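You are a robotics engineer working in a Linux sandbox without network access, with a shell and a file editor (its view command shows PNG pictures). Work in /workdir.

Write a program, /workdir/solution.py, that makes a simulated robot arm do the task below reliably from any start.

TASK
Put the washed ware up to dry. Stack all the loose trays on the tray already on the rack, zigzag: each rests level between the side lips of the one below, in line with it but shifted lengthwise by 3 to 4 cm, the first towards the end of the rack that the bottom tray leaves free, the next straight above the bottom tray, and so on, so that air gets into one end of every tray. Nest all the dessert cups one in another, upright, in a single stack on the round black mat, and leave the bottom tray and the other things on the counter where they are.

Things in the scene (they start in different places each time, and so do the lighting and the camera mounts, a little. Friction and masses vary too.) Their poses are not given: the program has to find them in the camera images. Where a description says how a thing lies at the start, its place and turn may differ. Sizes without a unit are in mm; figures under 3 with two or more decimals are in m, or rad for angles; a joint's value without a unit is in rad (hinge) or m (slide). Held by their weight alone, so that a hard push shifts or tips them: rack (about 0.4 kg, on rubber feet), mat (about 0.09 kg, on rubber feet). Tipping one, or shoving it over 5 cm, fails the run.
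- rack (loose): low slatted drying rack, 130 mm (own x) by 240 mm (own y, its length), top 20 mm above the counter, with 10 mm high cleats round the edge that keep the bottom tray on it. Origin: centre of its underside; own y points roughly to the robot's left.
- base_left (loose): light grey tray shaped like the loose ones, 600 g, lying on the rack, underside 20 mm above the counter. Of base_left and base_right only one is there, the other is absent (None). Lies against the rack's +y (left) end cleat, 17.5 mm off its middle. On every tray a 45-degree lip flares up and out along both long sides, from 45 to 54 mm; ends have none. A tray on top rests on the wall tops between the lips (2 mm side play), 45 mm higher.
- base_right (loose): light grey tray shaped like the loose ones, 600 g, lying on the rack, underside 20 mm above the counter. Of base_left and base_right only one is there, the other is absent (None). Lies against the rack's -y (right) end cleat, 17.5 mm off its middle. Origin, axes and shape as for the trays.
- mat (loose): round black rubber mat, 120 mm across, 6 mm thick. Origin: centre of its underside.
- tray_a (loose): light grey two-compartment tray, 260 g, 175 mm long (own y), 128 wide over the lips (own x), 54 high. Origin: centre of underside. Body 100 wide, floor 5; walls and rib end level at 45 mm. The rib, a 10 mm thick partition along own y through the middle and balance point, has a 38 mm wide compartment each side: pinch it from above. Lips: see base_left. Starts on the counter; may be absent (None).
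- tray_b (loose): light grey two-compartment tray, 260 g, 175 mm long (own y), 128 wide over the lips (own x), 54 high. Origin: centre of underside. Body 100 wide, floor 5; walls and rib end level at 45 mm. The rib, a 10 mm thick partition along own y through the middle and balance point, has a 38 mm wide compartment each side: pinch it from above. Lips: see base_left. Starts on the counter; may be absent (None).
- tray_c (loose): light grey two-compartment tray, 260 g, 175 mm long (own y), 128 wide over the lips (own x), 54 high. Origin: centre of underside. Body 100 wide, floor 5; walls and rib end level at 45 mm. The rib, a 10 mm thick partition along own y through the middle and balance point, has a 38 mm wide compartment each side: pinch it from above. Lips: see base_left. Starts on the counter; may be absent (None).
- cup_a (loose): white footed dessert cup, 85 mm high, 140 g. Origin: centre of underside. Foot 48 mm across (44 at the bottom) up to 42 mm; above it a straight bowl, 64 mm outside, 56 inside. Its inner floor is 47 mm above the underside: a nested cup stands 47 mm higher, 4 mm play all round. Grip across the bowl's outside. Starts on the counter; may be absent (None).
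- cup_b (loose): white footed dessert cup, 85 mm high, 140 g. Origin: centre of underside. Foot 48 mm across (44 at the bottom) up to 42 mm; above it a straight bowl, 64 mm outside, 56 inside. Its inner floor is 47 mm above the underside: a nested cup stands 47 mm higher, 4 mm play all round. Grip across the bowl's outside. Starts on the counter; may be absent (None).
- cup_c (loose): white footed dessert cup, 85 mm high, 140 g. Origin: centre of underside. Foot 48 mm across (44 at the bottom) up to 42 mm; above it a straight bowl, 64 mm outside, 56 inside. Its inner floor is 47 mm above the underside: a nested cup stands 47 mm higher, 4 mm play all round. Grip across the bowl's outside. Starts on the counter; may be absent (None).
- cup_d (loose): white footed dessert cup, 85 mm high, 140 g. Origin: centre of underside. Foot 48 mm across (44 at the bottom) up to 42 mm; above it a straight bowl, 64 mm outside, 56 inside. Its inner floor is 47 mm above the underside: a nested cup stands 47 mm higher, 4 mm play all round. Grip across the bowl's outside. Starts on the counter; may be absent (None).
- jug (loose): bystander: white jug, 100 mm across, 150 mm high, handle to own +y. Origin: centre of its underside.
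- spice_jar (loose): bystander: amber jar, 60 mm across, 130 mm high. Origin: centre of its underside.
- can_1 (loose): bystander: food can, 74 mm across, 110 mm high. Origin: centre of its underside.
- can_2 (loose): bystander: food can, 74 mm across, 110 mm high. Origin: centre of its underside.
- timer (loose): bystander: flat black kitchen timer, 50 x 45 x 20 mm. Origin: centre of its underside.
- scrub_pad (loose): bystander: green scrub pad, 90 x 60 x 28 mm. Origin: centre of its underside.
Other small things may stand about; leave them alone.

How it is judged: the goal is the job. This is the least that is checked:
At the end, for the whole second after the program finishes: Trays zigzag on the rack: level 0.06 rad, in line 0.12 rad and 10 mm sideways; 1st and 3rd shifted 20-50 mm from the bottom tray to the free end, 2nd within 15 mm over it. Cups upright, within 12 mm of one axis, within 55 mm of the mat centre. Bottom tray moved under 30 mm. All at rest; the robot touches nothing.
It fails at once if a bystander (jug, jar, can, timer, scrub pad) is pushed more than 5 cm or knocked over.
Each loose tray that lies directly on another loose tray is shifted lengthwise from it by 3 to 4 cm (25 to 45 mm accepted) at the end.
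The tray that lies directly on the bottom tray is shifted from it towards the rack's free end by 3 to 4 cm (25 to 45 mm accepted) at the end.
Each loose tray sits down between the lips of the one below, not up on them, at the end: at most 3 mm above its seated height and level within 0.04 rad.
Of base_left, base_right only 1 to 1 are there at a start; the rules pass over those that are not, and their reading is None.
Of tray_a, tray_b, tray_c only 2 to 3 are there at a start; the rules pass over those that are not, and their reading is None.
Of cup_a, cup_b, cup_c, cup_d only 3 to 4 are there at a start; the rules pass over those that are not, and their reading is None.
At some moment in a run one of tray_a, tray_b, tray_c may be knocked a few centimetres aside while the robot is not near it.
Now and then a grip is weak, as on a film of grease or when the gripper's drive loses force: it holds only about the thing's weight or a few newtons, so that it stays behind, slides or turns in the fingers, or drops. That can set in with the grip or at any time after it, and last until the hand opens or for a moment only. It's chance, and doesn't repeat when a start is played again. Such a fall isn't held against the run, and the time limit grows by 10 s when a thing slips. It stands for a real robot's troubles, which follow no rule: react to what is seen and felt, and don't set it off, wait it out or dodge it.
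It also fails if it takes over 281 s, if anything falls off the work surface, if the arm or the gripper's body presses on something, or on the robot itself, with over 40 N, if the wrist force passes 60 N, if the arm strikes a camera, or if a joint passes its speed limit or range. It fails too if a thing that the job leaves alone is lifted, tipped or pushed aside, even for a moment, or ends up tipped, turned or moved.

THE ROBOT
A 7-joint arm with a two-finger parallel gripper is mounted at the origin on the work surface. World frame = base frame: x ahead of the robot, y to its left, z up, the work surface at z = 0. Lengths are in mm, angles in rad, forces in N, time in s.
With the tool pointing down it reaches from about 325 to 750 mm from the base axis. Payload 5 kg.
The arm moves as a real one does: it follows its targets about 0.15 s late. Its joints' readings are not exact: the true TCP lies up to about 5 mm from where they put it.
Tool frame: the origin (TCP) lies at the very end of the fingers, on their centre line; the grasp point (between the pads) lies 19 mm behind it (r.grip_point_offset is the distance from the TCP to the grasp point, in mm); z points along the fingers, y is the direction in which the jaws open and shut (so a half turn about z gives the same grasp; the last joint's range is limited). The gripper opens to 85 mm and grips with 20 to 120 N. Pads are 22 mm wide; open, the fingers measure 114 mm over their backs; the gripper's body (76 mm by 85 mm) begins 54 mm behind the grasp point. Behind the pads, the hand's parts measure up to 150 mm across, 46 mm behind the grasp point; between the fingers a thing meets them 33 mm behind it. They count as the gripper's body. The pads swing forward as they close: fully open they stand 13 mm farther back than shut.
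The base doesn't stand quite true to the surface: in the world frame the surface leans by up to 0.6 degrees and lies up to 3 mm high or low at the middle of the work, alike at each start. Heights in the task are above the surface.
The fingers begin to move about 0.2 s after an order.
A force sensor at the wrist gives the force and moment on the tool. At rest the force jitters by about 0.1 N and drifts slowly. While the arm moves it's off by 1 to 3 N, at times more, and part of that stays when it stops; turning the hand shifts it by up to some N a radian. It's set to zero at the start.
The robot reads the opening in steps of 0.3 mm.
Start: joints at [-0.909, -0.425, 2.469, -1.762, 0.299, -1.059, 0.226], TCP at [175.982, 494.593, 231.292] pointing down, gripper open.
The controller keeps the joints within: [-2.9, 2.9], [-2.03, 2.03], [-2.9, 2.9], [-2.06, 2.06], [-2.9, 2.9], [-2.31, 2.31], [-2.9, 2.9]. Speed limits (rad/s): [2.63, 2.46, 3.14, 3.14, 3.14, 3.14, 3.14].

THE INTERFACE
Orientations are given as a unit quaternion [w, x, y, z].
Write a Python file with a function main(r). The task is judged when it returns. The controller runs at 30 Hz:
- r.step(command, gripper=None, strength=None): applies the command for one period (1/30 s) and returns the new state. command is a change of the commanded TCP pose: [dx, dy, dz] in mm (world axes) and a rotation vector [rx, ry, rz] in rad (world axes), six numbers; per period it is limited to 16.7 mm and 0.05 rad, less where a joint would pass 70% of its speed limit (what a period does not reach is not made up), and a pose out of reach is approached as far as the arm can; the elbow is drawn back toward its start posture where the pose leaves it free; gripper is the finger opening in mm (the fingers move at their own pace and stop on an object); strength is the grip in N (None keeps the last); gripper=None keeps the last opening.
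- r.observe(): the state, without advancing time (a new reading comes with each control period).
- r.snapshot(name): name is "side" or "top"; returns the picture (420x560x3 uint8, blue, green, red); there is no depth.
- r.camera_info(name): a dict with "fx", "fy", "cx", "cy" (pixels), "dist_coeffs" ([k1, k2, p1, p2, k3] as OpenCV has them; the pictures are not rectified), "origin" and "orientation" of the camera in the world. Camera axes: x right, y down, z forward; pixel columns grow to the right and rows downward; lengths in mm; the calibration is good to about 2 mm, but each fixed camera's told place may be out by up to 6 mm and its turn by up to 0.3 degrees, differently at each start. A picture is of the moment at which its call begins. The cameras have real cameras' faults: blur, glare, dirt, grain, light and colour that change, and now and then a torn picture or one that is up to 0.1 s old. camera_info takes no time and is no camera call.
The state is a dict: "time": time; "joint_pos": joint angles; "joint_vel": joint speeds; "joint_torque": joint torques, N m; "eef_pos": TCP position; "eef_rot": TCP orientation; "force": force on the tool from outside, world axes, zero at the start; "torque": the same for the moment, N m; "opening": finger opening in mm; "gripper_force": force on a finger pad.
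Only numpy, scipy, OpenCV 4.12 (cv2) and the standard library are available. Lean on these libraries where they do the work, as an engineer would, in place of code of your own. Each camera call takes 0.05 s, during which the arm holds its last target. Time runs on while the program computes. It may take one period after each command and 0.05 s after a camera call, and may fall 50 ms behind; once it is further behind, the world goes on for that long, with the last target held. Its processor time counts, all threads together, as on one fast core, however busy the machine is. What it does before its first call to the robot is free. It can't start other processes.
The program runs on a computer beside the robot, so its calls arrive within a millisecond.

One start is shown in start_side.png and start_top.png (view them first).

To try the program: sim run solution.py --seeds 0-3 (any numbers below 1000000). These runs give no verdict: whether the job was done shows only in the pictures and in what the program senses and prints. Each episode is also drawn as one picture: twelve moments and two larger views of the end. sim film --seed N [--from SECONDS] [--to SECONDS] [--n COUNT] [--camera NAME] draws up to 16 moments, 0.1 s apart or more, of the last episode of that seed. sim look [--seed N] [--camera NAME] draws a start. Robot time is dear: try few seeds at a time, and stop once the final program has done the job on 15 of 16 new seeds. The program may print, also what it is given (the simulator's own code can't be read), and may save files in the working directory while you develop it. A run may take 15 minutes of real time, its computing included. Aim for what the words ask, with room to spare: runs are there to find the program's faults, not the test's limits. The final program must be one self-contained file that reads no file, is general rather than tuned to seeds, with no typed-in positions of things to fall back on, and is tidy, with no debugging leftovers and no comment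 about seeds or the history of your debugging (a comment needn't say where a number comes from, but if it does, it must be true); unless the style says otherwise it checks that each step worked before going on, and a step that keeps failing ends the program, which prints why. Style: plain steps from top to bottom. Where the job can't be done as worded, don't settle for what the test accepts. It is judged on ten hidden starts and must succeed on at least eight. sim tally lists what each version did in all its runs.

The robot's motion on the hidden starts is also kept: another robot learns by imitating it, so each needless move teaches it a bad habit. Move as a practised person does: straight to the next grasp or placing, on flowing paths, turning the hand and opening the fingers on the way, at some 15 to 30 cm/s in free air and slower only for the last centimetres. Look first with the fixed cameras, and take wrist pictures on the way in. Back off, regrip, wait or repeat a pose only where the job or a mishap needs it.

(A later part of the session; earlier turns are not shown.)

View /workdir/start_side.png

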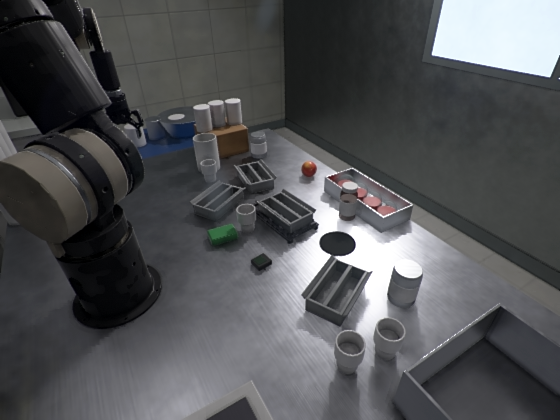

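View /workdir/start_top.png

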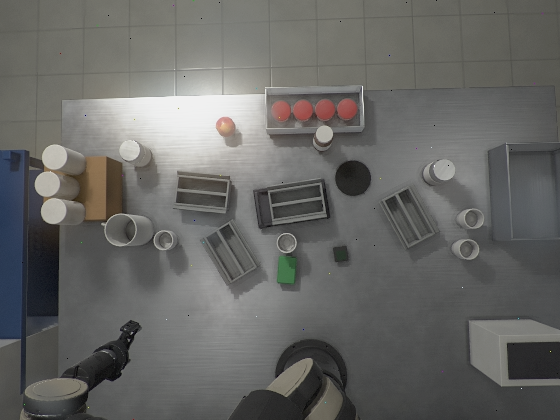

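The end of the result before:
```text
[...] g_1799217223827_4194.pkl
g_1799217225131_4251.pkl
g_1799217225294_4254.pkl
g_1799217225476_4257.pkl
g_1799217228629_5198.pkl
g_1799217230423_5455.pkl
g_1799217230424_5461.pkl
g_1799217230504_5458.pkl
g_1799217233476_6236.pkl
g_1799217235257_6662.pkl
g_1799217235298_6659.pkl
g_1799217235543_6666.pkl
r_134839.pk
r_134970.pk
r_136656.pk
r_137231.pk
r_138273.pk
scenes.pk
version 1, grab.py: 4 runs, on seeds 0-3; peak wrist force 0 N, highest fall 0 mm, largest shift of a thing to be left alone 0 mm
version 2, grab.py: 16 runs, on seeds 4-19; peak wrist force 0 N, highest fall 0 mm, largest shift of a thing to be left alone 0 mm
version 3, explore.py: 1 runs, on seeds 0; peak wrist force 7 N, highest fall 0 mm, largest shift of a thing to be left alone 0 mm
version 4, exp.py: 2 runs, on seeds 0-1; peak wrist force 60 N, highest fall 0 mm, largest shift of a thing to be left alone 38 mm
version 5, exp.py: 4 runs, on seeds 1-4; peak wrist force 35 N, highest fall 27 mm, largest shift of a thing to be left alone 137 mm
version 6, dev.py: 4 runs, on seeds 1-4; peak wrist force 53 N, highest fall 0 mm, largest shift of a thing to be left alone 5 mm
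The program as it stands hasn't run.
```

```bash
cd /workdir && cat -n solution.py | sed -n '745,751p;1000,1250p'; ls data/r_*; ls pics
```

View /workdir/start_side.png

View /workdir/start_top.png

```text
   745	        base, others = read_scene(top, side)
   746	        self.things = [base] + others
   747	        self.loose = [thing for thing in others if thing.kind in GRIP_WIDTH]
   748	        self.lost = []
   749	        self.piles = {'tray': [base], 'cup': [thing for thing in others if thing.kind == 'mat']}
   750	        for thing in self.things:
   751	            self.calibration.rest(thing)
  1000	
  1001	    # ---- the steps
  1002	
  1003	    def reach_for(self, thing):
  1004	        """Bring the open fingers down round a cup's bowl or a tray's rib."""
  1005	        arm, grasp = self.arm, self.grasp_pose(thing)
  1006	        axis, start = rotation(grasp).apply(UP), arm.goal
  1007	        for _ in arm.follow(self.path(shifted(grasp, 70 * axis), 50 * (gap(start, grasp) > 60), 15), last=85):
  1008	            if gap(arm.goal, start) > 40 or gap(arm.goal, grasp) < 20:
  1009	                arm.opening = OPENING[thing.kind]
  1010	        if thing.kind == 'tray' and self.missing([thing], [self.look('side')]):
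  1011	            arm.brake()
  1012	            self.lose(thing)
  1013	            raise Mishap('the tray has moved')
  1014	        touch = arm.lower(grasp, axis, lambda height: np.interp(height, [0, 8, 36, 50], [12, 42, 42, 85]))
  1015	        if touch is not None:
  1016	            self.finger_met(thing, touch)
  1017	
  1018	    def finger_met(self, thing, touch):
  1019	        """A finger on a cup's rim tells to which side the cup stands; a tray is looked for anew."""
  1020	        arm = self.arm
  1021	        along, jaws, up = arm.turn.as_matrix().T
  1022	        if thing.kind == 'cup':
  1023	            beside = arm.state['eef_pos'] + 12 * np.sign(touch[3:] @ along) * jaws, {'joints': arm.jacobian}
  1024	            self.calibration.equate(beside, self.calibration.resting(thing), jaws[None] / 1.2)
  1025	            self.recalibrate()
  1026	        else:
  1027	            thing.pose = shifted(thing.pose, 10 * UP)
  1028	            self.lose(thing)
  1029	        arm.go(rounded([arm.goal, shifted(arm.goal, 30 * up)]))
  1030	        raise Mishap(f'a finger met the {thing.kind}')
  1031	
  1032	    def take(self, thing):
  1033	        """Close the fingers on the thing, and use the pause to check the rest of the ware."""
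  1034	        arm, layers = self.arm, len(self.piles[thing.kind])
  1035	        arm.wait(.1)
  1036	        arm.opening, ordered_at = 0, arm.state['time']
  1037	        arm.wait(.13)
  1038	        top = self.look('top')
  1039	        arm.wait_for_fingers(ordered_at)
  1040	        if abs(arm.state['opening'] - GRIP_WIDTH[thing.kind]) > 5:
  1041	            self.open_hand(thing.kind)
  1042	            self.lose(thing)
  1043	            raise Mishap(f'the fingers did not close on the {thing.kind}')
  1044	        self.held, self.taken_from, self.swing = thing, thing.pose, 0.
  1045	        self.loose.remove(thing)
  1046	        self.grip = self.calibration.unknown(-GRIP_HEIGHT[thing.kind] * UP, [10, .4, 6])
  1047	        self.calibration.equate(self.point_in_hand(), self.calibration.resting(thing), arm.turn.as_matrix().T[::2] / .8)
  1048	        del self.calibration.places[thing]
  1049	        side = self.look('side')
  1050	        seen = fit([side], thing, list(zip(side.image_plane(thing.mark), (10, 7))))
  1051	        if seen.score > SURE[thing.kind] + .05:
  1052	            self.calibration.saw(side, seen, self.point_in_hand(), 3 if thing.kind == 'cup' else 1.2)
  1053	        self.review([top, side])
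  1054	        if len(self.piles[thing.kind]) < layers:
  1055	            self.let_go(self.loose)
  1056	            raise Mishap(f'the pile of {thing.kind}s has been disturbed')
  1057	
  1058	    def carry(self, destination, below):
  1059	        """Take the held thing to just above its destination, a function that gives the pose."""
  1060	        arm, thing = self.arm, self.held
  1061	        yaw = arm.nearest_yaw(destination()[:3], destination()[3])
  1062	        hover = (below.top - destination()[2] if below else 0) + CLEARANCE
  1063	
  1064	        def target():
  1065	            return self.hand_pose_for(level(destination()[:3], yaw))
  1066	
  1067	        for _ in arm.follow(self.path(shifted(target(), hover * UP), 40, 12), last=60):
  1068	            self.feel_grip()
  1069	        side = self.look('side')
  1070	        if self.see_grip(side):
  1071	            arm.brake()
  1072	            arm.go(rounded([arm.goal, shifted(target(), hover * UP)]))
  1073	        if below and below.kind == 'tray' and self.missing([below], [side]):
  1074	            self.lose(below)
  1075	            if below in self.lost:
  1076	                arm.brake()
  1077	                raise Mishap('the pile of trays has been disturbed')
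  1078	        return target
  1079	
  1080	    def set_down(self, target):
  1081	        """Lower the held thing until it is felt to stand. If it catches on a rim or lip, move off that and go on."""
  1082	        arm, thing, nudge = self.arm, self.held, np.zeros(3)
  1083	        for _ in range(4):
  1084	            touch = arm.lower(shifted(target(), nudge), UP, lambda height: np.clip((height - 1) / .3, 5, 65), 4)
  1085	            self.feel_grip()
  1086	            if touch is None or arm.pos[2] - target()[2] < 4:
  1087	                return touch is not None
  1088	            lever = self.pose_in_hand()[:3] - arm.pos - arm.turn.apply(SENSOR * UP)
  1089	            contact = np.cross(UP, touch[3:] - np.cross(lever, touch[:3]))
  1090	            arm.go(rounded([arm.goal, shifted(arm.goal, 12 * UP)]))
  1091	            nudge = np.zeros(3) if self.see_grip(self.look('side')) else nudge - 3.5 * unit(contact)
  1092	        raise Mishap(f'the {thing.kind} would not go down')
  1093	
  1094	    def open_hand(self, kind):
  1095	        self.arm.opening, ordered_at = OPENING[kind], self.arm.state['time']
  1096	        self.arm.step(trim=False)
  1097	        top = self.look('top')
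  1098	        self.arm.wait_for_fingers(ordered_at)
  1099	        return top
  1100	
  1101	    def let_go(self, among, pose=None, felt=False):
  1102	        """Release the held thing, which joins the list; returns a picture taken while the fingers open."""
  1103	        thing = self.held
  1104	        thing.pose = self.pose_in_hand() if pose is None else pose
  1105	        self.calibration.rest(thing, (30, 30, 1))
  1106	        self.calibration.equate(self.point_in_hand(), self.calibration.resting(thing),
  1107	                                np.diag([1, 1, 1 if felt else .1]) / (3 if self.swing else 1))
  1108	        self.recalibrate()
  1109	        self.held = None
  1110	        among.append(thing)
  1111	        return self.open_hand(thing.kind)
  1112	
  1113	    def put_on_pile(self):
  1114	        kind = self.held.kind
  1115	        felt = self.set_down(self.carry(lambda: self.seat(kind), self.piles[kind][-1]))
  1116	        top = self.let_go(self.piles[kind], self.seat(kind), felt)
  1117	        self.review([top, self.look('side')])
  1118	
  1119	    def put_aside(self):
  1120	        place = self.free_place(self.held)
  1121	        felt = self.set_down(self.carry(lambda: place, None))
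  1122	        self.let_go(self.loose, place, felt)
  1123	
  1124	    def pile_is_clear(self, kind):
  1125	        return not any(self.blocks_seat(thing) for thing in self.loose + self.lost if thing.kind == kind)
  1126	
  1127	    def remaining(self, kind):
  1128	        return [thing for thing in self.loose + self.lost + [self.held] if thing and thing.kind == kind]
  1129	
  1130	    def move_one(self, kind):
  1131	        """Bring one more thing to its pile, or out of the pile's way."""
  1132	        if self.held:
  1133	            return self.put_aside()
  1134	        if any(thing.kind == kind for thing in self.lost) and not any(
  1135	                thing.kind == kind and self.blocks_seat(thing) for thing in self.loose):
  1136	            return self.search(kind)
  1137	        thing = self.next_of(kind)
  1138	        self.reach_for(thing)
  1139	        self.take(thing)
  1140	        if self.pile_is_clear(kind):
  1141	            self.put_on_pile()
  1142	        else:
  1143	            self.put_aside()
  1144	
  1145	
  1146	def main(r):
  1147	    try:
  1148	        job = Job(r)
  1149	        mishaps = 0
  1150	        while job.remaining('cup') or job.remaining('tray'):
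  1151	            if job.arm.state['time'] > 260:
  1152	                raise Failure('out of time')
  1153	            try:
  1154	                job.move_one('cup' if job.remaining('cup') else 'tray')
  1155	            except Mishap as mishap:
  1156	                print(f'{job.arm.state["time"]:.1f} s: {mishap}')
  1157	                mishaps += 1
  1158	                if mishaps > 8:
  1159	                    raise Failure(f'too many mishaps, the last: {mishap}')
  1160	        job.arm.go(rounded([job.arm.goal, shifted(job.arm.goal, 65 * UP)]))
  1161	        print(f'Done: {len(job.piles["cup"]) - 1} cups nested, {len(job.piles["tray"]) - 1} trays stacked.')
  1162	    except Failure as failure:
  1163	        print(f'Stopped: {failure}.')
data/r_134839.pk
data/r_134970.pk
data/r_136656.pk
data/r_137231.pk
data/r_138273.pk
a.png
film_21_0.png
film_23_0.png
film_23_1.png
film_27_1.png
film_27_2.png
film_27_3.png
film_27_4.png
film_31_1.png
film_31_2.png
film_31_3.png
film_31_4.png
look_1.png
part_0_3.png
part_1_4.png
part_2_1.png
part_3_2.png
part_4_4.png
part_5_1.png
part_6_2.png
part_7_2.png
r0.png
r1.png
r2.png
r3.png
s0.png
s1.png
s2.png
s3.png
t0.png
t1.png
t2.png
t3.png
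```

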